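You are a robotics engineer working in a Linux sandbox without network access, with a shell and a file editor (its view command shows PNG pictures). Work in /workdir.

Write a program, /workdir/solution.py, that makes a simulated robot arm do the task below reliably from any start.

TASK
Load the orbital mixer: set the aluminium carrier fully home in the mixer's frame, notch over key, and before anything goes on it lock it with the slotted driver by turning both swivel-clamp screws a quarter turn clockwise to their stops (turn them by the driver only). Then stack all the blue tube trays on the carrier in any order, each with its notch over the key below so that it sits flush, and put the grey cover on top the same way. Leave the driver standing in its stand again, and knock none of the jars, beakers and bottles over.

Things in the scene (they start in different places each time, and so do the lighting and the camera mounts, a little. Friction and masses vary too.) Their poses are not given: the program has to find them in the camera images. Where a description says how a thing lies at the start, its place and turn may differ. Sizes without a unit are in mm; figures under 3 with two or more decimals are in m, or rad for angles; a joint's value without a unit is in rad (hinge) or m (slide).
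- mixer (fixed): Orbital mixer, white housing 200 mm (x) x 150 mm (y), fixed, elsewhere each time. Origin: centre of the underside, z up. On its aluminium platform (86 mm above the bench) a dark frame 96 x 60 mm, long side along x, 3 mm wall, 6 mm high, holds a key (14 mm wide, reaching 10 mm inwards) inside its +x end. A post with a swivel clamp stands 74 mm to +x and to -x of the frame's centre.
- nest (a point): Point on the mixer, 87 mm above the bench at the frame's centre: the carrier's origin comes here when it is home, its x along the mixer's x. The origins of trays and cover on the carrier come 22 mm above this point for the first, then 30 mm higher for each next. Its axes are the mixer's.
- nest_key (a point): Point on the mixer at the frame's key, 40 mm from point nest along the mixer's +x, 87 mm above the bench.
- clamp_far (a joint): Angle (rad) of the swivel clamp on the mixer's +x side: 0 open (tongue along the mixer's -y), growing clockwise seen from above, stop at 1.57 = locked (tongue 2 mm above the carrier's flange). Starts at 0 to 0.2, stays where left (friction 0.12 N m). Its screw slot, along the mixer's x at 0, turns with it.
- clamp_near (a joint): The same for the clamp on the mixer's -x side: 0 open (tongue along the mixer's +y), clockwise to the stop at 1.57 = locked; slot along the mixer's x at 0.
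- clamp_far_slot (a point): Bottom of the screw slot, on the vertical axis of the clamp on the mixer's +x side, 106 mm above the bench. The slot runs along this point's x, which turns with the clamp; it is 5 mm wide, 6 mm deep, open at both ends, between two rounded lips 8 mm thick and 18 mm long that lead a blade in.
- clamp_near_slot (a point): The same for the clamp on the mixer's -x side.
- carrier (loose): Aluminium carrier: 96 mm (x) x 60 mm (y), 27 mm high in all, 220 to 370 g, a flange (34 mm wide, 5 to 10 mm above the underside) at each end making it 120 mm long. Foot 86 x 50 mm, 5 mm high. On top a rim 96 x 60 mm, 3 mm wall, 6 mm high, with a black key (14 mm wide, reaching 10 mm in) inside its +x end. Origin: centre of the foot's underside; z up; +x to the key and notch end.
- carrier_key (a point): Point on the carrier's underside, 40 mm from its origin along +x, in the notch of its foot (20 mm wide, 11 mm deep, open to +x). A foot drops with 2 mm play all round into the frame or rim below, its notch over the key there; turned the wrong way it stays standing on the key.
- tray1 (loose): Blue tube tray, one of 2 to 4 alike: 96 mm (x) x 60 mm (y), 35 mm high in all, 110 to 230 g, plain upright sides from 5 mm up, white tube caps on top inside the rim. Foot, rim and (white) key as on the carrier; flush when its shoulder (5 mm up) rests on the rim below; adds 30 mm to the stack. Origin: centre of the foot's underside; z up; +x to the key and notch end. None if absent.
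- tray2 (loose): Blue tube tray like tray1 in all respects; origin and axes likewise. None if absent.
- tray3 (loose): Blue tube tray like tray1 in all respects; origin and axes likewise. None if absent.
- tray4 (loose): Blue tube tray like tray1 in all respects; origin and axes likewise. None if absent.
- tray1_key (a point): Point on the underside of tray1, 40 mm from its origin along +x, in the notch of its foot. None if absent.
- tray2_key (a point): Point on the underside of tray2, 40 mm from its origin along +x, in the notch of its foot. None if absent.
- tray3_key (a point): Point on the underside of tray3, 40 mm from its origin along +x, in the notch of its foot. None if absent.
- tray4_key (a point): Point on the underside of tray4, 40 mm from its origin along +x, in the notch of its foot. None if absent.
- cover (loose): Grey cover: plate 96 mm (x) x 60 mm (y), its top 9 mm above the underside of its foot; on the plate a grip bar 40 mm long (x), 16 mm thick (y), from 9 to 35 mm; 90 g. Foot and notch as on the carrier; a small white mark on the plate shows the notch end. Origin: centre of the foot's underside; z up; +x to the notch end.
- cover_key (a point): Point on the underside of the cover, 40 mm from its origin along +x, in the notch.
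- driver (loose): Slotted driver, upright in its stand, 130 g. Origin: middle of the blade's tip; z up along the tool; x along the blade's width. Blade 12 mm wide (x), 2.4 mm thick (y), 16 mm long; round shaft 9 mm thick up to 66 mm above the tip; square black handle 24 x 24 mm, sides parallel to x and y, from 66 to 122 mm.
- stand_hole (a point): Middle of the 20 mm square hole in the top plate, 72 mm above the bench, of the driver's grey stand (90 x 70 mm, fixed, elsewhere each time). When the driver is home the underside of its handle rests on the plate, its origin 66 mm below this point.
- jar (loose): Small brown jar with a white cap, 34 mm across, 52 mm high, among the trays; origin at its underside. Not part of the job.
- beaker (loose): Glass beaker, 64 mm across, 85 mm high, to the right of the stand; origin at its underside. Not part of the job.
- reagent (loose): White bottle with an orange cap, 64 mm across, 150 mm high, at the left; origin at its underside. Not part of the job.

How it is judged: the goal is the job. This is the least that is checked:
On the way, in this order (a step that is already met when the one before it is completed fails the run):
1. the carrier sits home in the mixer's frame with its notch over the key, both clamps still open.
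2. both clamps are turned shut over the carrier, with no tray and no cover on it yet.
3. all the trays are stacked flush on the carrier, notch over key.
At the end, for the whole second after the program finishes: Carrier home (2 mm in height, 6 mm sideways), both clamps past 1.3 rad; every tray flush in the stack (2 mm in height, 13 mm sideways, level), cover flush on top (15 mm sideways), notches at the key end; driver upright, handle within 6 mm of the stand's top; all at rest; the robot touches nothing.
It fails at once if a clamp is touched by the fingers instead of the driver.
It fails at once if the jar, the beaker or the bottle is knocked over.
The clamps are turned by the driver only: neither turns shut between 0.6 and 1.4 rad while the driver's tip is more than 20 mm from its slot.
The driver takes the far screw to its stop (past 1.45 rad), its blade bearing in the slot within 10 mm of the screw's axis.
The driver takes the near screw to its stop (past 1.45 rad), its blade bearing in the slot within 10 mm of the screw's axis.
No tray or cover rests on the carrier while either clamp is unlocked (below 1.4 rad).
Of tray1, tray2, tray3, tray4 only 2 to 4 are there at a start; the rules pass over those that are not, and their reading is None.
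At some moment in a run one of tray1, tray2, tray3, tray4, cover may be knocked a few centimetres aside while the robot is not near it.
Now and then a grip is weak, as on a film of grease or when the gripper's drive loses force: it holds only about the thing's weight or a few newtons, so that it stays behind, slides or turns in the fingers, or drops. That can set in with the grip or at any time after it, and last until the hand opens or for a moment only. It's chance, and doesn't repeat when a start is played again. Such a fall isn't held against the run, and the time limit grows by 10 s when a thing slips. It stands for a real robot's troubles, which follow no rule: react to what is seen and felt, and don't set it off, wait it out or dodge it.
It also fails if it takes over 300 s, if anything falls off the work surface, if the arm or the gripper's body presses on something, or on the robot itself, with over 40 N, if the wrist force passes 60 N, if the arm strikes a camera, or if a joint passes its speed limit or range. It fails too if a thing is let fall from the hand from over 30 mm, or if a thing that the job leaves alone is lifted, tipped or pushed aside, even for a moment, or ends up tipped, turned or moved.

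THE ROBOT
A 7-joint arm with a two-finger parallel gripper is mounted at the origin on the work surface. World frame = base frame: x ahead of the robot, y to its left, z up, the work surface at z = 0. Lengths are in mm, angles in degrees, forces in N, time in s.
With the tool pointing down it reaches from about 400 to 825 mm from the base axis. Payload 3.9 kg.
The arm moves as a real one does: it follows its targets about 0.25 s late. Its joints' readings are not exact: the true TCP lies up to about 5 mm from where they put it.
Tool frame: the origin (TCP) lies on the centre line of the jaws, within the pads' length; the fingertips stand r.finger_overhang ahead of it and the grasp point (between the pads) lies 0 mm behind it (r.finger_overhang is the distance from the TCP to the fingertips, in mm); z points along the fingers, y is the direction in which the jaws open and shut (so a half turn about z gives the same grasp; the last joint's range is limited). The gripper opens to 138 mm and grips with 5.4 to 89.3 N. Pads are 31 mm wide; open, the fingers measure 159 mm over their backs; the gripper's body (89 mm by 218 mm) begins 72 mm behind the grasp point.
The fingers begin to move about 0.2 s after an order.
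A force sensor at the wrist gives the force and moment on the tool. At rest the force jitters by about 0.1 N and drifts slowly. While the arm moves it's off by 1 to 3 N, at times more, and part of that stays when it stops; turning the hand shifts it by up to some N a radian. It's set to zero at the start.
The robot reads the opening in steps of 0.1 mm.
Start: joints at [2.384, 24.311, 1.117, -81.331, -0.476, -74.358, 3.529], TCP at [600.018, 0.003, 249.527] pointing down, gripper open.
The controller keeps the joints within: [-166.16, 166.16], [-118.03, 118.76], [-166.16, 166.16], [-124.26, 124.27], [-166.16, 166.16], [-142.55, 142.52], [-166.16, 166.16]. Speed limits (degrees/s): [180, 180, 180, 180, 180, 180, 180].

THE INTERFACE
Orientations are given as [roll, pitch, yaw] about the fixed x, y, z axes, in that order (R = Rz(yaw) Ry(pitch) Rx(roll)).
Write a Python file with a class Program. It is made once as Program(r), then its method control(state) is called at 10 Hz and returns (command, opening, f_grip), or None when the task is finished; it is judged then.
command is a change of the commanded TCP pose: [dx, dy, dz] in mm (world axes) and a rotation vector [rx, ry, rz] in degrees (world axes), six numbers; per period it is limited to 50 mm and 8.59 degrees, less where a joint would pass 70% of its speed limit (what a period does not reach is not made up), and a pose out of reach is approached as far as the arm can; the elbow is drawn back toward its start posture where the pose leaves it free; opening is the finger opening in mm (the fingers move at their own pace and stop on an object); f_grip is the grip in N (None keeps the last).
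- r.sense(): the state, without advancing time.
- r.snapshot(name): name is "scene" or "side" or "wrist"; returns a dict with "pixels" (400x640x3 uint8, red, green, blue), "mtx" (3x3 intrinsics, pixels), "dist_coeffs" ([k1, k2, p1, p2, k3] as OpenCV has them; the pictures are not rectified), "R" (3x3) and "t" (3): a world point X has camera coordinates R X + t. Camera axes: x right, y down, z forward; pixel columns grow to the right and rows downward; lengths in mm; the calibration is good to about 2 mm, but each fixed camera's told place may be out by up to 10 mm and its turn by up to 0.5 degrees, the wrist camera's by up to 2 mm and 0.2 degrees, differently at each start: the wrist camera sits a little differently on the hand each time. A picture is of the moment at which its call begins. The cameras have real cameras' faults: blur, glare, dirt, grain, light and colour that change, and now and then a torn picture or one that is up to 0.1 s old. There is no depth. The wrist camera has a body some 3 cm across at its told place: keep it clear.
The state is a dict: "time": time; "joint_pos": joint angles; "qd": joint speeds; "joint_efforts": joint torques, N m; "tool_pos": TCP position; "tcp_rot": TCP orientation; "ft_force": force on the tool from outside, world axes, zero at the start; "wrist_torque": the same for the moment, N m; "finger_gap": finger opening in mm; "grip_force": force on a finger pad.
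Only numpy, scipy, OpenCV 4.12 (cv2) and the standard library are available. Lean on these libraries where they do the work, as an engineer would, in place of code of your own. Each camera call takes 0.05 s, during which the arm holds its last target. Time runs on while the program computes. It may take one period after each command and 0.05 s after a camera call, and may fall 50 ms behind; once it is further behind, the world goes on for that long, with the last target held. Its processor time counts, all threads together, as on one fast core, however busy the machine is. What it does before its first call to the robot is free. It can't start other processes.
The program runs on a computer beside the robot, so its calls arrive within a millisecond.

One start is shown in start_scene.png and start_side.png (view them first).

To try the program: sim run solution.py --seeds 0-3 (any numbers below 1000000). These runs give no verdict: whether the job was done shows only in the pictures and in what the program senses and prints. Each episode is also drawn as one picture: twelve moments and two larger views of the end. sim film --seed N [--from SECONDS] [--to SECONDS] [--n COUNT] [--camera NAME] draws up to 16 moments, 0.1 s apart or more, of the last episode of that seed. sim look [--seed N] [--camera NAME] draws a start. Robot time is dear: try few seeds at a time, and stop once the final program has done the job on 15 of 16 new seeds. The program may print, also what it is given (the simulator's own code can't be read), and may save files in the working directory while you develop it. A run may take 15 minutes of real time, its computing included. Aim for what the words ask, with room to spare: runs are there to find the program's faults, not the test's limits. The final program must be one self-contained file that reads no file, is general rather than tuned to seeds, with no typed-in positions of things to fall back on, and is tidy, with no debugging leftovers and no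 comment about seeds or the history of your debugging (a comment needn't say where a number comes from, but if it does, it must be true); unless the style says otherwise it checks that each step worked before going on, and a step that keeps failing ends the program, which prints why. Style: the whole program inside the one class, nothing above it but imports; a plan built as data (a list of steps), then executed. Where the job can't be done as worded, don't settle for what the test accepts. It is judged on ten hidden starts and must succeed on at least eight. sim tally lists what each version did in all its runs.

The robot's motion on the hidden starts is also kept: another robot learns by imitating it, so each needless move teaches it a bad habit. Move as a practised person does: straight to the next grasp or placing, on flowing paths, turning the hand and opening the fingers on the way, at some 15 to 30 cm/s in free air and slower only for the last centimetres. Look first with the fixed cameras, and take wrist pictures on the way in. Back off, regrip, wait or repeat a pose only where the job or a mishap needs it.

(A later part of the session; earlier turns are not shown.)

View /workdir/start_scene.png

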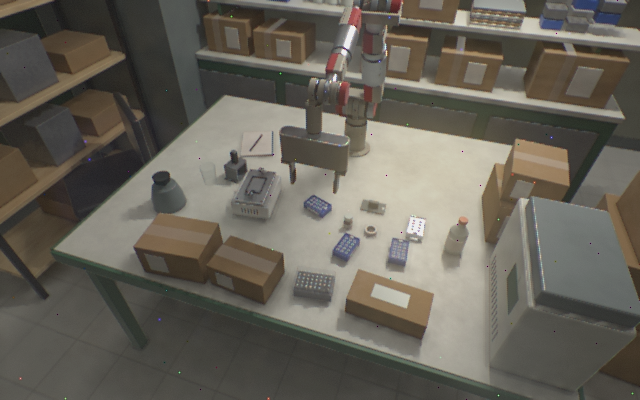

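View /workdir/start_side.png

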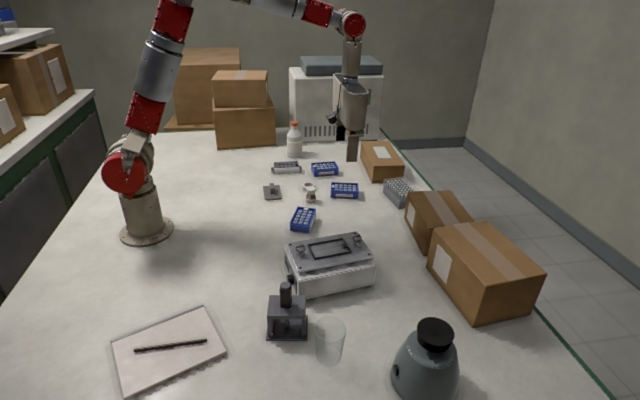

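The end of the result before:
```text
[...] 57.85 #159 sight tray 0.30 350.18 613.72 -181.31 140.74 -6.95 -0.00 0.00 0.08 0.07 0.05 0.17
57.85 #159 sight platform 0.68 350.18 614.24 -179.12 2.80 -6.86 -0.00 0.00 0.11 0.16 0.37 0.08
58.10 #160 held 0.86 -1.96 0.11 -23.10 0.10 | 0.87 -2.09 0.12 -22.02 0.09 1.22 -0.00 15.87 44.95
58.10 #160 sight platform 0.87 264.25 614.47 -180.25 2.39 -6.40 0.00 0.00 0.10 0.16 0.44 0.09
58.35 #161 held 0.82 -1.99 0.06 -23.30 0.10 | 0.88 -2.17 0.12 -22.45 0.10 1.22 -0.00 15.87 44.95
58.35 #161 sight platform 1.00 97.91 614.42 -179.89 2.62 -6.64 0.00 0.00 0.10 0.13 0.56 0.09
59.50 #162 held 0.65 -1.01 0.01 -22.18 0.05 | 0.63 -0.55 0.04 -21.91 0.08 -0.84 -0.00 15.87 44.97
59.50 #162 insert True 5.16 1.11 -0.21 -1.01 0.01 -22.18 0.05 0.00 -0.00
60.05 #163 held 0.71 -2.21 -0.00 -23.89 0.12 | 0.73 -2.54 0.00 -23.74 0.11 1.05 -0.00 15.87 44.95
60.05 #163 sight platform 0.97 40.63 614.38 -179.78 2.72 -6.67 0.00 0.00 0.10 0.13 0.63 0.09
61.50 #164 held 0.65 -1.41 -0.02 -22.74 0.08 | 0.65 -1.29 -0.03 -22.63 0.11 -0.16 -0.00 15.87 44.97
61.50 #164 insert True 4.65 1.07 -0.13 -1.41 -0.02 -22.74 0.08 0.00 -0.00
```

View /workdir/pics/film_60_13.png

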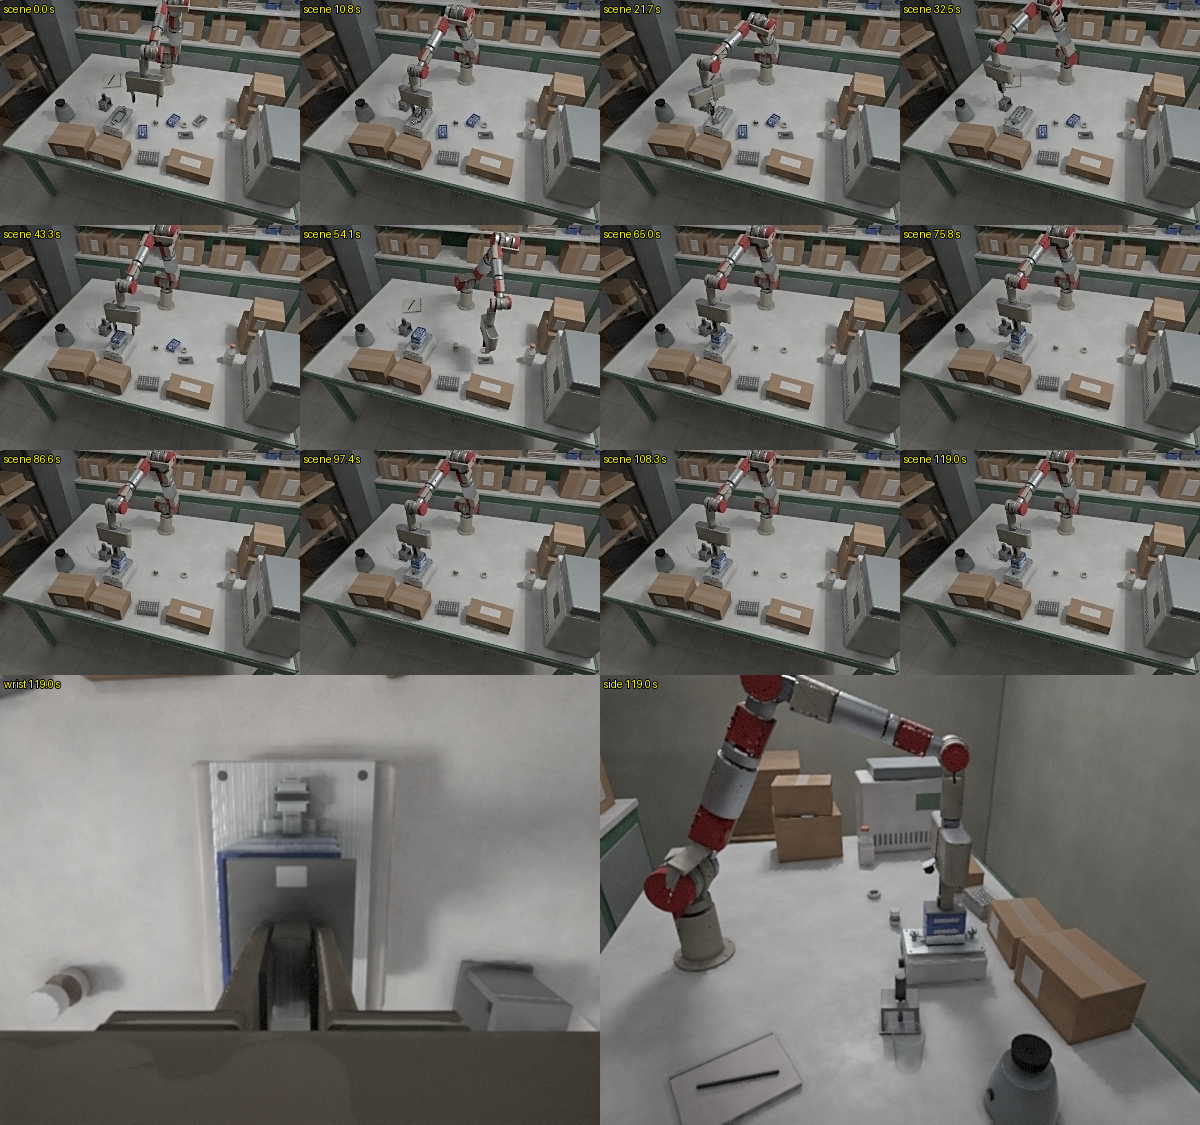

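```bash
cd /workdir && python3 dev/lg.py 3 50.2 52.6 | cut -c1-150; python3 dev/lg.py 0 53.8 56 | cut -c1-150; python3 dev/pic.py 160,60,320,260 4 3:132 3:{135..141} 3:161 3:162 0:144 0:171
```

View /workdir/pics/z.png

```text
50.25 [ 614.3 -181.2  169.1   83.3    0. ] [ 614.3 -181.2  167.9] [-180.     0.1   83.3] F [ 1.3 -1.3  6.6] M [-12.  20.   2.] gap 0 95.9 45 1 tray
50.35 [ 614.3 -181.2  169.1   83.3    0. ] [ 614.3 -181.2  167.8] [-180.     0.1   83.3] F [ 1.2 -1.  12.3] M [-1. 43.  1.] gap 112 95.9 45 15 None
50.50 [ 614.3 -181.2  169.1   83.3    0. ] [ 614.3 -181.2  167.9] [-180.     0.1   83.3] F [ 1.8 -1.4 11.6] M [-8. 27.  0.] gap 112 95.9 45 0 None
50.60 [ 614.3 -181.2  169.1   83.3    0. ] [ 614.3 -181.2  167.8] [-180.     0.1   83.3] F [ 2.1 -1.4 11.6] M [-10.  20.   2.] gap 112 95.9 45 1 None
50.70 [ 614.3 -181.2  175.8   83.3    0. ] [ 613.9 -180.1  165.6] [-179.9   -0.    83.3] F [ 0.9 -0.5 -2.3] M [5. 4. 4.] gap 112 108.3 0 55 None
50.95 [ 614.3 -181.2  189.2   83.3    0. ] [ 613.3 -180.   165.6] [-179.8   -0.    83.3] F [ 1.3 -1.1 -2.8] M [-1. -6.  2.] gap 112 111.8 0 14 None
51.10 [ 614.3 -181.2  197.9   83.3    0. ] [ 611.8 -179.7  167.2] [-179.4   -0.1   83.3] F [ 1.1 -0.8 -1.9] M [2. 1. 3.] gap 112 111.8 0 1 None
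51.20 [ 614.3 -181.2  202.7   83.3    0. ] [ 612.3 -180.   173. ] [-179.4   -0.1   83.3] F [ 0.  -0.4 -2. ] M [3. 3. 2.] gap 112 111.8 0 9 None
51.35 [ 614.2 -178.7  202.7   82.4    0. ] [ 614.1 -181.5  187.8] [-179.9    0.    83.3] F [ 0.7 -0.9  0.1] M [0. 2. 1.] gap 112 111.8 0 1 None
51.45 [ 613.5 -167.5  202.7   78.6    0. ] [ 614.  -182.   194.5] [-180.     0.1   83.2] F [ 1.1 -0.8 -0.9] M [3. 2. 3.] gap 112 111.8 0 10 None
51.60 [ 612.7 -155.1  202.7   74.3    0. ] [ 613.7 -181.9  200.2] [-180.     0.1   82.7] F [ 0.7 -1.4 -0.4] M [-1.  2.  4.] gap 46 111.8 0 1 None
51.70 [ 611.  -129.   202.7   65.4    0. ] [ 613.6 -179.2  201.7] [180.    0.   81.2] F [ 0.6 -2.  -0.7] M [-9.  5.  4.] gap 46 111.8 0 8 None
51.85 [ 609.7 -109.2  202.7   58.7    0. ] [ 616.8 -165.1  205.7] [179.6  -0.1  77.5] F [ 0.8 -1.   0.1] M [ 3. -0.  5.] gap 46 105.9 0 0 None
51.95 [607.8 -79.5 202.7  48.5   0. ] [ 616.1 -154.8  206.4] [179.6  -0.   73.1] F [ 0.1 -2.3 -0.6] M [-13.   8.   3.] gap 46 82.3 0 9 None
52.10 [606.5 -59.7 202.7  41.7   0. ] [ 615.6 -126.9  206.6] [179.6  -0.2  64.9] F [ 1.1 -1.1 -0.1] M [1. 2. 4.] gap 46 49.5 0 1 None
52.20 [604.6 -30.  202.7  31.6   0. ] [ 614.7 -108.   206.6] [179.6  -0.3  59.2] F [ 0.2 -1.7  0.2] M [-0.  3.  3.] gap 46 46.4 0 12 None
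52.35 [603.3 -10.1 202.4  24.8   0. ] [612.7 -79.  206.7] [179.7  -0.3  49.1] F [-0.5 -0.8 -1.4] M [1. 3. 3.] gap 46 46.0 0 1 None
52.45 [601.4  19.6 195.5  14.6   0. ] [611.5 -59.7 206.6] [179.8  -0.4  42.7] F [ 0.7 -0.8  0.9] M [1. 2. 3.] gap 46 46.0 0 10 None
52.60 [600.2  39.4 189.4   7.9   0. ] [609.6 -29.7 206.5] [179.9  -0.4  32.3] F [ 0.6 -0.7  0.3] M [ 3.  2. -0.] gap 46 46.0 0 1 None
53.83 [ 608.9 -234.8  162.4   -3.7   -0. ] [ 609.2 -235.   159.7] [179.9  -0.1  -3.7] F [-0.5 -0.2  4.3] M [-3.  0. -4.] gap 76 59.9 45 14 None
53.98 [ 608.9 -234.8  162.4   -3.7   -0. ] [ 609.2 -235.   159.1] [180.   -0.1  -3.7] F [-0.5 -0.2 -0.9] M [-8.  6.  0.] gap 76 59.9 45 1 None
54.08 [ 608.9 -234.8  162.4   -3.7   -0. ] [ 609.1 -234.8  159.4] [-180.    -0.    -3.8] F [-0.4 -0.4 -2.1] M [-1. -2. -2.] gap 76 59.9 45 1 None
54.18 [ 608.9 -234.8  169.    -3.7   -0. ] [ 609.  -234.9  161. ] [-180.    -0.    -3.7] F [-0.5 -0.4 -0.2] M [1. 0. 0.] gap 76 72.3 0 61 None
54.43 [ 608.9 -234.8  182.5   -3.7   -0. ] [ 609.4 -235.   162.5] [180.   -0.1  -3.7] F [-0.3 -0.4 -0. ] M [1. 0. 0.] gap 76 75.9 0 16 None
54.58 [ 608.9 -234.8  191.5   -3.7   -0. ] [ 608.2 -234.5  164.7] [-180.     0.1   -3.7] F [ 0.1 -0.1 -1.1] M [ 1. -1.  0.] gap 76 75.9 0 1 None
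54.68 [ 608.9 -234.8  201.7   -3.7   -0. ] [ 605.1 -233.5  168. ] [-179.8    0.5   -3.8] F [-0.8  0.2 -2.3] M [2. 2. 2.] gap 76 75.9 0 10 None
54.83 [ 608.8 -234.6  202.6   -3.6   -0. ] [ 606.2 -234.   181.5] [-179.9    0.3   -3.8] F [-0.9 -0.5  0.3] M [-1. -2. -1.] gap 76 75.9 0 1 None
54.93 [ 605.9 -230.9  202.6   -1.3   -0. ] [ 609.  -234.9  189.6] [180.   -0.1  -3.7] F [ 0.6 -0.1 -0.3] M [-2. -3.  1.] gap 76 75.9 0 9 None
55.08 [ 601.9 -225.7  202.6    2.    -0. ] [ 608.9 -234.8  198.3] [180.   -0.1  -3.6] F [-0.3 -0.6  0.1] M [ 1. -0.  0.] gap 76 75.9 0 1 None
55.18 [ 592.7 -214.   202.6    9.5   -0. ] [ 608.3 -234.   200.9] [180.   -0.1  -3. ] F [-0.3 -0.2 -0.6] M [ 1.  2. -1.] gap 46 75.9 0 10 None
55.33 [ 584.6 -203.6  202.6   16.1   -0. ] [ 606.9 -231.9  205.5] [179.9  -0.4  -0.3] F [-0.7 -0.8  0.7] M [-3.  4.  1.] gap 46 75.9 0 1 None
55.43 [ 572.  -187.4  202.6   26.4   -0. ] [ 602.3 -226.1  204.7] [179.9  -0.3   3.1] F [-0.5 -0.3 -1. ] M [-1.  0.  1.] gap 46 75.9 0 9 None
55.58 [ 563.6 -176.7  202.6   33.3   -0. ] [ 593.2 -213.8  205.5] [179.9  -0.2  10.5] F [-0.3  0.7 -0.5] M [ 1.  2. -1.] gap 46 50.6 0 1 None
55.68 [ 551.  -160.5  202.6   43.6   -0. ] [ 586.4 -205.1  205.4] [179.8  -0.3  15.9] F [-0.2 -0.2 -0.6] M [-5.  0. -1.] gap 46 46.5 0 27 None
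55.83 [ 542.6 -149.7  202.6   50.4   -0. ] [ 573.9 -188.2  206.1] [179.9  -0.2  25.8] F [0.  1.5 0. ] M [1. 4. 1.] gap 46 46.0 0 0 None
55.93 [ 530.  -133.6  196.1   60.7   -0. ] [ 566.4 -177.7  205.9] [179.8  -0.2  32.2] F [0.7 0.6 0.3] M [-2.  1.  0.] gap 46 46.0 0 27 None
```

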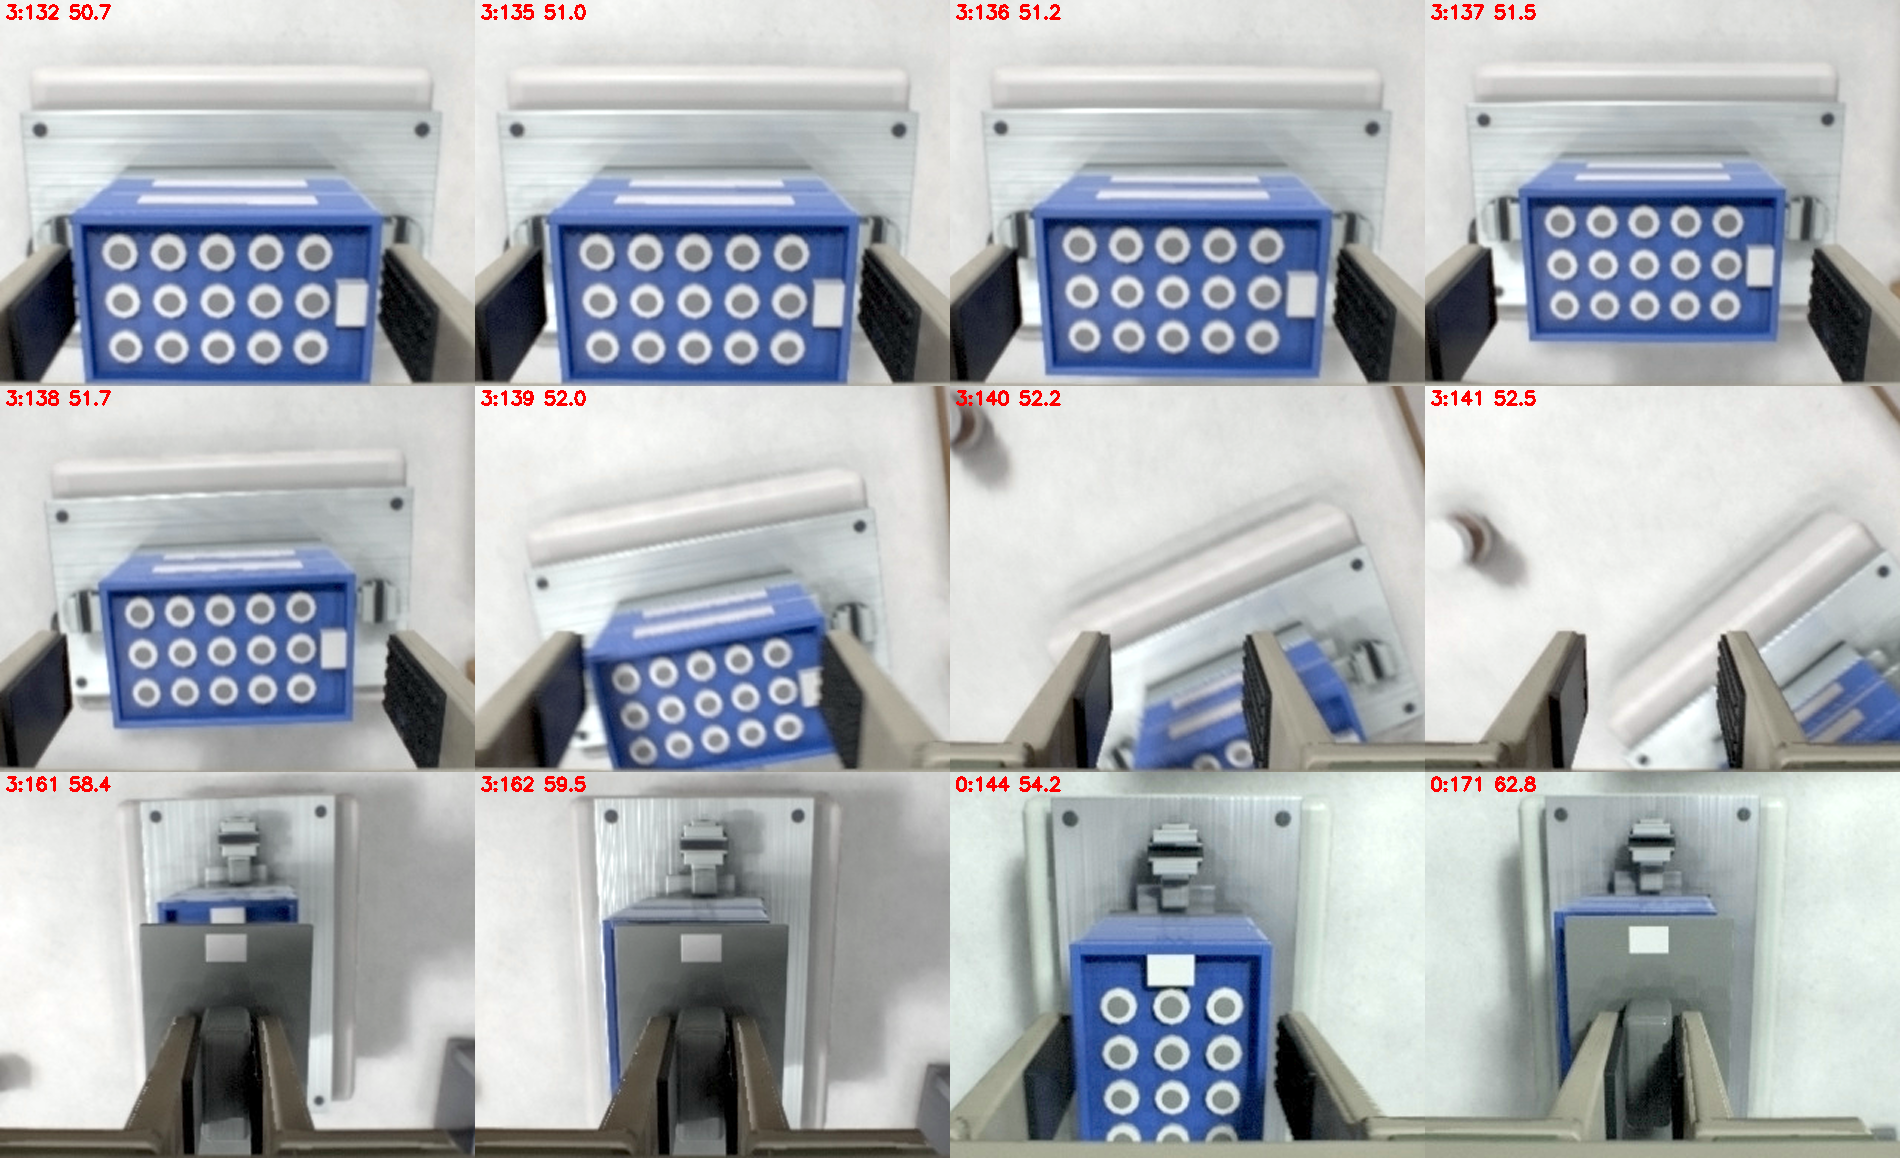

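```bash
cd /workdir && export OMP_NUM_THREADS=1 OPENBLAS_NUM_THREADS=1 && cat > dev/top.py <<'E'
import sys; sys.path.insert(0,'dev')
from cal import *
from types import SimpleNamespace as NS
np.set_printoptions(precision=1)
for r in map(int,sys.argv[1:]):
    N=run(r)['notes']; R_=[n for n in N if n[2]=='rest']; S=[n for n in N if n[2]=='seated']; M=run(r)['things'][0][1]
    for s in S:
        if s[3]=='cover': continue
        P=p.pose(*[n for n in R_ if n[1]==s[1]][0][4:8]); I=[n for n in N if n[2]=='insert' and n[1]>s[1] and abs(n[8])>0 and abs(n[9])<40]
        if not I: continue
        k1=I[0][1]; print(r,s[3],'z%.0f'%P[2,3])
        for k in range(k1-7,k1):
            h=[m for m in N if m[2]=='held' and m[1]==k]
            if not h: continue
            v=V(r,k); hk=[l[4] for l in run(r)['log'] if l[0]['time']<=h[0][0]][-1]; p.hide(v,NS(kind=hk,pose=v.hand@p.pose(*h[0][4:8])))
            vis=p.visible(v,s[3],P)
            if vis<.1: continue
            st=np.arange(-12,13,1.); xs,ys=P[0,3]+st,P[1,3]+st; Y=p.coords(P)[3]+np.array([-3,0,3]); sc=p.scores(v,s[3],xs,ys,P[2,3],Y); a,i,j=np.unravel_index(sc.argmax(),sc.shape)
            b=max((p.fit(v,s[3],G,[4,4,.05,4,.01,.01]) for G in (P,p.pose(xs[i],ys[j],P[2,3],Y[a]))),key=lambda b:b[1])
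            m=p.fit(v,'platform',M,[4,4,.05,4,.01,.01])
            print('   v%3.0f vis %.2f q%.2f'%(v.speed,vis,b[1]),(p.coords(b[0])-p.coords(P))[[0,1,3]],b[2][:2],'plat q%.2f'%m[1],(p.coords(m[0])-p.coords(M))[[0,1,3]])
E
python3 dev/top.py 3 0 1 12 14
```

```text
3 carrier z89
   v149 vis 0.21 q0.55 [-0.4  1.7 -0.4] [0.1 0.6] plat q0.65 [-0.1  0.9 -0. ]
   v133 vis 0.66 q0.72 [-0.2  0.7 -0.2] [0.1 0.1] plat q0.80 [ 0.   0.8 -0. ]
3 tray z111
3 tray z141
   v355 vis 0.10 q0.24 [ 1.5 11.5 -4.2] [0.2 0.3] plat q0.62 [-0.6  1.4  0.6]
   v356 vis 0.84 q0.53 [-0.1  6.6 -0.3] [0. 0.] plat q0.67 [-0.7  0.9 -0.2]
   v350 vis 1.00 q0.60 [0.8 4.7 0.2] [0. 0.] plat q0.68 [-0.2  0.6 -0.2]
   v264 vis 0.63 q0.67 [ 0.8  6.8 -0.3] [0.1 0.1] plat q0.89 [-0.  -0.2  0.2]
   v 98 vis 0.15 q0.63 [ -4.1 -12.1  -0.2] [0.1 0.2] plat q0.98 [-0.1 -0.1  0. ]
0 carrier z89
   v242 vis 1.00 q0.60 [-0.5  0.3 -0.3] [0.1 0.1] plat q0.73 [-0.4  1.1 -0.3]
   v292 vis 1.00 q0.52 [-0.1 -0.4  0.1] [0.1 0.1] plat q0.75 [0.6 0.2 0.1]
   v231 vis 0.30 q0.68 [ 0.2  0.3 -1.1] [0.1 0.2] plat q0.64 [ 0.4 -0.1  0.2]
   v 79 vis 0.13 q0.49 [-0.5 -8.6  0.7] [0.1 0.6] plat q0.84 [ 0.1 -0.   0. ]
0 tray z111
   v206 vis 0.47 q0.54 [-0.4  1.1 -0.8] [0.1 0.2] plat q0.78 [ 0.3  2.3 -0.4]
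   v206 vis 0.46 q0.64 [-0.2  0.7  0.8] [0.1 0.1] plat q0.64 [ 1.   2.2 -0.7]
   v107 vis 0.10 q0.73 [ 6.2 -0.1  0.1] [0.1 0.3] plat q0.84 [-0.2  0.2  0.2]
0 tray z141
   v323 vis 0.28 q0.50 [ 0.7  8.9 -3.6] [0.1 0.2] plat q0.61 [-0.3  2.  -0.8]
   v288 vis 0.89 q0.74 [0.7 5.6 0.2] [0.  0.1] plat q0.73 [-0.3  1.2 -0.2]
   v288 vis 0.85 q0.84 [0.8 5.4 0.2] [0.  0.1] plat q0.88 [-0.1  1.2 -0.2]
   v253 vis 0.48 q0.65 [0.9 5.2 0.2] [0.1 0.1] plat q0.88 [0.1 0.3 0.2]
   v109 vis 0.17 q0.67 [-2.3 -9.2 -0. ] [0.1 0.1] plat q0.82 [-0.1 -0.1  0.1]
1 carrier z89
   v348 vis 0.10 q0.42 [-0.9 -0.2 -0.3] [0.3 0.6] plat q0.84 [-0.6  2.   0.7]
   v317 vis 0.77 q0.66 [-0.7  0.   0.2] [0.1 0.1] plat q0.79 [-0.5  0.4  0. ]
   v325 vis 1.00 q0.75 [-0.3 -0.4  0. ] [0.1 0.1] plat q0.70 [-0.4  0.2  0.1]
   v239 vis 0.55 q0.97 [-0.3  0.2 -0.4] [0.1 0.1] plat q0.98 [-0.1 -0.2  0.1]
   v 99 vis 0.16 q0.69 [1.2 0.2 0. ] [0.1 0.3] plat q1.00 [ 0.  -0.1  0. ]
1 tray z111
   v177 vis 0.14 q0.29 [-1.6 -1.7  0.9] [0.3 0.5] plat q0.62 [-0.6  0.3 -0.1]
   v189 vis 0.64 q0.61 [-0.4  0.8  0.4] [0.1 0.1] plat q0.73 [-0.6  0.6 -0.1]
   v169 vis 0.65 q0.63 [-0.4  0.8  0.3] [0.1 0.1] plat q0.90 [-0.3 -0.9  0.4]
   v 98 vis 0.12 q0.43 [  9.1 -12.4   0.5] [0.2 0.1] plat q1.00 [-0.3  0.1 -0. ]
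1 tray z141
   v204 vis 0.30 q0.33 [0.5 0.7 0.2] [0.1 0.1] plat q0.95 [-0.1  0.8  0. ]
   v200 vis 0.68 q0.63 [0.1 0.6 0. ] [0.1 0. ] plat q0.89 [0.  0.6 0. ]
   v193 vis 0.93 q0.76 [0.1 0.5 0. ] [0. 0.] plat q0.83 [ 0.1  0.4 -0. ]
   v187 vis 0.95 q0.87 [0.3 0.4 0. ] [0. 0.] plat q0.78 [0.3 0.3 0.1]
   v180 vis 0.64 q0.95 [ 0.4  0.2 -0. ] [0. 0.] plat q0.90 [0.4 0.2 0.1]
   v149 vis 0.20 q0.70 [ 3.   0.8 -0. ] [0.1 0.1] plat q0.69 [-0.3 -0.1  0.2]
1 tray z171
   v185 vis 0.82 q0.52 [0.2 0.6 0.2] [0. 0.] plat q0.77 [0.4 0.3 0.1]
   v202 vis 0.90 q0.65 [-0.2  0.2  0.2] [0.  0.1] plat q0.73 [ 0.3 -0.1 -0. ]
   v166 vis 0.20 q0.79 [1.7 0.6 0. ] [0.1 0.1] plat q0.77 [-0.3 -0.4  0.2]
1 tray z201
   v487 vis 0.40 q0.43 [-0.6 -0.3  0.5] [0.1 0.1] plat q0.76 [-0.8 -0.3 -0.3]
   v449 vis 0.96 q0.62 [-0.7 -0.5  0.1] [0.1 0. ] plat q0.65 [-0.2 -0.5  0.2]
   v233 vis 0.47 q0.81 [-0.8 -0.2 -0.4] [0.1 0.1] plat q0.85 [-0.2 -0.1 -0.2]
12 carrier z88
   v200 vis 0.39 q0.68 [-0.3 -0.2  0.4] [0.1 0.4] plat q0.77 [-0.1  0.6  0.4]
   v171 vis 0.76 q0.85 [-0.3  0.  -0. ] [0.1 0.1] plat q0.79 [-0.5  1.2 -0.2]
   v180 vis 0.71 q0.85 [-0.2  0.   0.4] [0.1 0.1] plat q0.78 [-0.2  0.3 -0.2]
   v105 vis 0.11 q0.52 [ 1.7  1.4 -0.2] [0.1 0.2] plat q0.68 [ 0.4  0.2 -0.1]
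12 tray z110
   v198 vis 0.10 q0.34 [-11.5  12.7   3.4] [0.2 0.1] plat q0.73 [-0.1  0.5  0.2]
   v209 vis 0.92 q0.56 [ 0.5 -0.3 -0.3] [0.  0.1] plat q0.72 [-0.3 -0.1  0.1]
   v220 vis 1.00 q0.70 [0.6 0.1 0.1] [0. 0.] plat q0.64 [-0.7 -0.  -0. ]
   v233 vis 0.84 q0.89 [0.6 0.1 0.2] [0. 0.] plat q0.80 [-0.1  0.1  0.2]
   v226 vis 0.19 q0.76 [0.4 0.2 0.5] [0.1 0.1] plat q0.91 [-0.2  0.   0.2]
12 tray z141
   v350 vis 0.50 q0.43 [-2.1  0.9 -0.4] [0.1 0.1] plat q0.76 [-0.9  0.7 -0.3]
   v341 vis 1.00 q0.61 [-1.5  0.7 -0.5] [0.  0.1] plat q0.75 [-0.2  0.3 -0.2]
   v331 vis 1.00 q0.66 [-1.2  0.6 -0.3] [0.  0.1] plat q0.77 [-0.1  0.  -0.1]
   v218 vis 0.30 q0.62 [-0.7  0.4 -0.2] [0.1 0.1] plat q0.77 [ 0.1 -0.1 -0.1]
   v 64 vis 0.17 q0.75 [-5.  14.   0.1] [0.1 0.1] plat q0.85 [ 0.1 -0.4  0. ]
14 carrier z88
   v194 vis 0.86 q0.65 [-0.   0.3  0.6] [0.1 0.1] plat q0.70 [0.7 0.  0.3]
   v227 vis 0.93 q0.74 [ 0.2  1.1 -0. ] [0.1 0.1] plat q0.55 [ 0.2  0.5 -0.3]
   v179 vis 0.38 q0.87 [-0.   0.9  0.1] [0.1 0.1] plat q0.81 [0.3 0.6 0. ]
14 tray z111
   v190 vis 0.25 q0.52 [-0.1  0.2 -1.5] [0.1 0.2] plat q0.68 [0.1 0.5 0.3]
   v181 vis 1.00 q0.60 [0.1 1.4 0.3] [0.  0.1] plat q0.65 [ 0.4 -0.1  0.2]
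   v209 vis 1.00 q0.60 [-0.  -1.5 -0.2] [0. 0.] plat q0.60 [ 0.2  0.2 -0.1]
   v166 vis 0.55 q0.68 [-0.1  1.6  0.1] [0.1 0.1] plat q0.70 [0.1 0.5 0.3]
   v 70 vis 0.18 q0.72 [ 5.2 -1.  -0.1] [0.1 0.6] plat q1.00 [0.1 0.  0. ]
14 tray z140
   v216 vis 0.51 q0.71 [ 0.4  1.1 -0. ] [0.1 0.1] plat q0.63 [-0.1 -0.3  0.2]
   v218 vis 0.55 q0.64 [0.2 1.1 0.6] [0.1 0.1] plat q0.62 [-0.4 -1.1  0.1]
   v121 vis 0.10 q0.52 [-3.2  1.2  0.2] [0.1 0.3] plat q1.00 [-0.2  0.3 -0. ]
14 tray z170
   v178 vis 0.29 q0.81 [ 0.1  1.  -0.4] [0.1 0.3] plat q0.74 [-0.4 -0.6  0.1]
   v184 vis 0.52 q0.62 [0.1 0.6 0.5] [0.1 0.1] plat q0.69 [-0.4 -0.5  0.3]
   v175 vis 0.18 q0.51 [ 8.6 -0.5 -0.3] [0.1 0.2] plat q0.77 [-0.4 -0.4  0.5]
14 tray z201
   v302 vis 0.77 q0.58 [0.2 1.1 0.5] [0.  0.1] plat q0.58 [-0.2 -0.9  0.1]
   v315 vis 0.97 q0.70 [-0.1  1.   0.6] [0.  0.1] plat q0.67 [-0.6 -0.8  0.1]
   v251 vis 0.54 q0.80 [-0.2  1.   0.5] [0.1 0.1] plat q0.69 [-0.3 -0.4  0.2]
   v 83 vis 0.18 q0.50 [-2.3  0.3  0.2] [0.1 0.4] plat q0.96 [-0.4 -0.2  0.1]
```

```bash
cd /workdir && export OMP_NUM_THREADS=1 OPENBLAS_NUM_THREADS=1 && python3 - <<'E'
import sys; sys.path.insert(0,'dev')
from ed import *
between('    def insert(self','    def proud(self','''    def insert(self, place, landmark, depth, play):
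        """Put the held part `depth` into its place; if it stops too high, try again, then beside that spot."""
        yield from self.carry(place, depth + 36, landmark)
        for again, offset in enumerate([(0, 0)] * 3 + [(0, 1.8), (0, -1.8), (2, 0), (-2, 0)]):
            if again == 2 and self.held.kind in ("tray", "cover"):
                yield from self.inspect(landmark, self.holding(place(), 45))
                yield from self.carry(place, depth + 25, None)
            elif again:
                self.stroke(self.up(20))
                yield from self.wait(0.5)
            yield from self.descend(lambda: self.holding(place() @ self.pose(*offset)), landmark, depth, play)
            self.track_held(self.wrist_view())
            high = self.proud(self.held, place())
            self.note("insert", True, high, *(self.held.pose[:2, 3] - place()[:2, 3]), *self.coords(self.grip))
            if high < 2.9:
                return
        raise self.Stuck(f"it stands {high:.1f} mm too high")

    def inspect(self, top, hand):
        """Draw the held part back from a pose to measure the top of the stack; seat that anew if it is out."""
        self.route(hand - np.r_[80 * self.pose(*hand)[:3, 0], 0, 0, 0])
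        yield from self.wait(self.remaining() + 0.5)
        seat = top.pose
        seen = yield from self.measure_at_rest(top, search=True)
        self.note("inspect", seen, *self.coords(np.linalg.inv(seat) @ top.pose))
        if top.kind == "tray" and (not seen or self.proud(top, seat) > 3):
            self.stack.pop().astray = True
            yield from self.set_aside()
            yield from self.attempt(self.load, "tray")
            raise self.Setback("the tray below was out of its seat")

''')
between('    def release(self','    def set_aside(self','''    def release(self):
        """Let go, and measure how the part has come to rest."""
        part, self.held = self.held, None
        part.pose = self.pose(*self.coords(self.hand() @ self.grip)[:4])
        yield from self.move_jaws(self.width + self.JAW_ROOM)
        if not (yield from self.measure_at_rest(part)):
            part.astray = part.kind != "driver"
            raise self.Setback("it is not seen where it was put")

    def measure_at_rest(self, part, search=False):
        """Measure a part close below the still hand, height and tilt included. Returns whether it was seen."""
        for _ in range(4):
            view = self.wrist_view()
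            if self.held is not None:
                self.hide(view, self.held)
            start = next(self.search(view, part, part.pose)) if search else part.pose
            pose, quality, _ = self.fit(view, part.kind, start, [3, 3, 2, 3, 0.01, 0.01])
            tilted, better, _ = self.fit(view, part.kind, pose, [3, 3, 3, 3, 3, 3])
            self.note("rest", quality, *self.coords(pose)[:4], "|", better, *self.coords(tilted))
            if better > quality + 0.12 and part.kind != "driver":
                pose, quality = tilted, better
            if quality > (0.3 if part.kind == "driver" else 0.5):
                part.pose, part.astray, part.seen = pose, False, view.time
                part.sightings = [(self.coords(pose), np.full(6, 0.15))]
                return True
            yield
        return False

''')
sub('''        seen = focus is not None and self.sight(view, focus)
''','''        seen = focus is not None and (self.sight_top if focus in self.stack[1:] else self.sight)(view, focus)
''')
sub('''    def align(self, error''','''    def sight_top(self, view, top):
        """Follow the top of the stack, which a knock can shift through the play of every seat below it.

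        Its first sighting, taken at rest, stands unless the later ones taken in flight clearly differ."""
        if self.visible(view, top.kind, top.pose) < 0.45:
            return False
        pose, quality, _ = max((self.fit(view, top.kind, start, [4, 4, 0.05, 4, 0.01, 0.01])
                                for start in (top.pose, *self.search(view, top, top.pose))), key=lambda fit: fit[1])
        self.note("top", quality, view.speed, *(self.coords(pose) - top.sightings[0][0])[:4])
        if quality > 0.5:
            top.sightings.append((self.coords(pose), None))
            rest = top.sightings[0][0]
            shifts = np.array([coords - rest for coords, _ in top.sightings[1:][-3:]])
            shift = np.median(self.wrap(shifts), axis=0) * (1, 1, 0, 1, 0, 0)
            top.pose = self.pose(*rest + shift * (np.hypot(*shift[:2]) > 1.9))
        return quality > 0.5

    def align(self, error''')
sub('''        stacked = self.stacked(thing)
        pose, quality, spread = measure(guess)
        settled = stacked and (len(self.stack) > 1 or len(thing.sightings) > 2)
''','''        pose, quality, spread = measure(guess)
        settled = kind == "platform" or kind == "mixer" and len(thing.sightings) > 2
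''')
sub('[-40 if stacked else -5:]','[-40 if thing.kind == "mixer" else -5:]')
sub('''        steps = np.arange(-14, 15.0) if kind == "driver" else np.arange(-78, 79, 3.0)
        xs, ys, yaws = guess[0, 3] + steps, guess[1, 3] + steps, self.yaws(kind, 7.5)
''','''        seated = thing in self.stack[1:]
        steps = np.arange(-14, 15.0) if kind == "driver" or seated else np.arange(-78, 79, 3.0)
        xs, ys = guess[0, 3] + steps, guess[1, 3] + steps
        yaws = [self.coords(guess)[3]] if seated else self.yaws(kind, 7.5)
''')
# things compare by identity
sub('''    class Stuck(Setback):
        """A part does not go into its place."""
''','''    class Stuck(Setback):
        """A part does not go into its place."""

    class Thing:
        """What is known of one thing in the scene."""

        def __init__(self, kind, pose):
            self.kind, self.pose = kind, pose
            self.sightings = []  # (coordinates, their errors) from the wrist camera
            self.seen = self.tried = -np.inf  # when that camera last found it, and last looked for it
            self.astray = False  # dropped or badly seated: its height and tilt are unknown
            self.blocked = 0  # how often the way to it was not clear
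''')
between('        self.things.append(SimpleNamespace','        return self.things[-1]','        self.things.append(self.Thing(kind, pose))\n')
sub('''t.kind == kind and not self.stacked(t)]

    def stacked(self, thing):
        return any(thing is s for s in self.stack)
''','''t.kind == kind and t not in self.stack]
''')
sub('''        return (thing.kind in ("tray", "cover") and not self.stacked(thing)
                and self.state["time"] - thing.seen > 4)''','''        return thing.kind in ("tray", "cover") and self.state["time"] - thing.seen > 4''')
sub('''                  and t is not focus and t is not self.held and t.seen < view.time
''','''                  and t not in (focus, self.held, *self.stack[1:]) and t.seen < view.time
''')
sub('''self.note("grasp", part.kind''','''self.note("grasp", part.kind''')
E
sed -i "s/k in('grasp','grip'/k in('top','inspect','grasp','grip'/" dev/sum.py; python3 dev/build.py;  awk 'length>120{print FILENAME": "FNR": "length}' solution.py; python3 dev/sum.py 3 2 1| grep -e grasp -e == ; python3 dev/clut.py 0 1 2 3; grep -n "stacked" solution.py
```

View /workdir/pics/z.png

```text
== log 3 cpu max [57, 58, 59, 85, 2163]
4.5 #16 grasp carrier 438.6 341.1 22.5 -27.4 0 0 57.8
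14.1 #44 grasp driver 467.4 -356.6 100.0 6.4 0 0 86.2
36.7 #93 grasp tray 642.3 -9.4 24.2 17.9 0 0 24.7
44.2 #115 grasp tray 490.1 163.8 29.2 70.0 90 0 48.8
53.7 #146 grasp cover 587.9 267.3 28.2 -73.9 0 0 39.8
== log 2 cpu max [76, 78, 83, 83, 2234]
5.8 #21 grasp carrier 494.3 358.8 20.3 -3.3 0 -11 7.4
15.7 #50 grasp driver 381.1 -401.3 99.4 26.3 0 0 99.0
39.4 #102 grasp tray 600.9 157.2 23.9 27.8 0 0 43.1
47.1 #125 grasp tray 667.3 52.7 24.0 24.8 0 0 70.1
56.3 #153 grasp tray 440.2 75.6 29.0 95.0 270 0 14.9
65.9 #183 grasp tray 478.1 18.5 23.8 -174.9 0 0 26.1
77.5 #222 grasp cover 622.5 276.4 27.8 10.4 0 0 82.6
== log 1 cpu max [64, 65, 69, 73, 2143]
4.2 #15 grasp carrier 408.6 333.9 23.3 -48.8 0 0 65.6
14.0 #44 grasp driver 405.8 -409.4 99.2 15.5 0 0 99.0
37.9 #96 grasp tray 403.6 130.5 23.3 -28.7 0 0 45.7
46.5 #121 grasp tray 539.8 168.4 23.3 46.4 0 0 70.7
55.6 #148 grasp tray 614.7 5.3 23.2 -32.9 180 0 28.5
65.5 #181 grasp tray 638.8 301.5 23.3 11.4 180 0 52.7
75.5 #215 grasp cover 469.1 -68.9 27.6 -31.7 0 0 39.4
```

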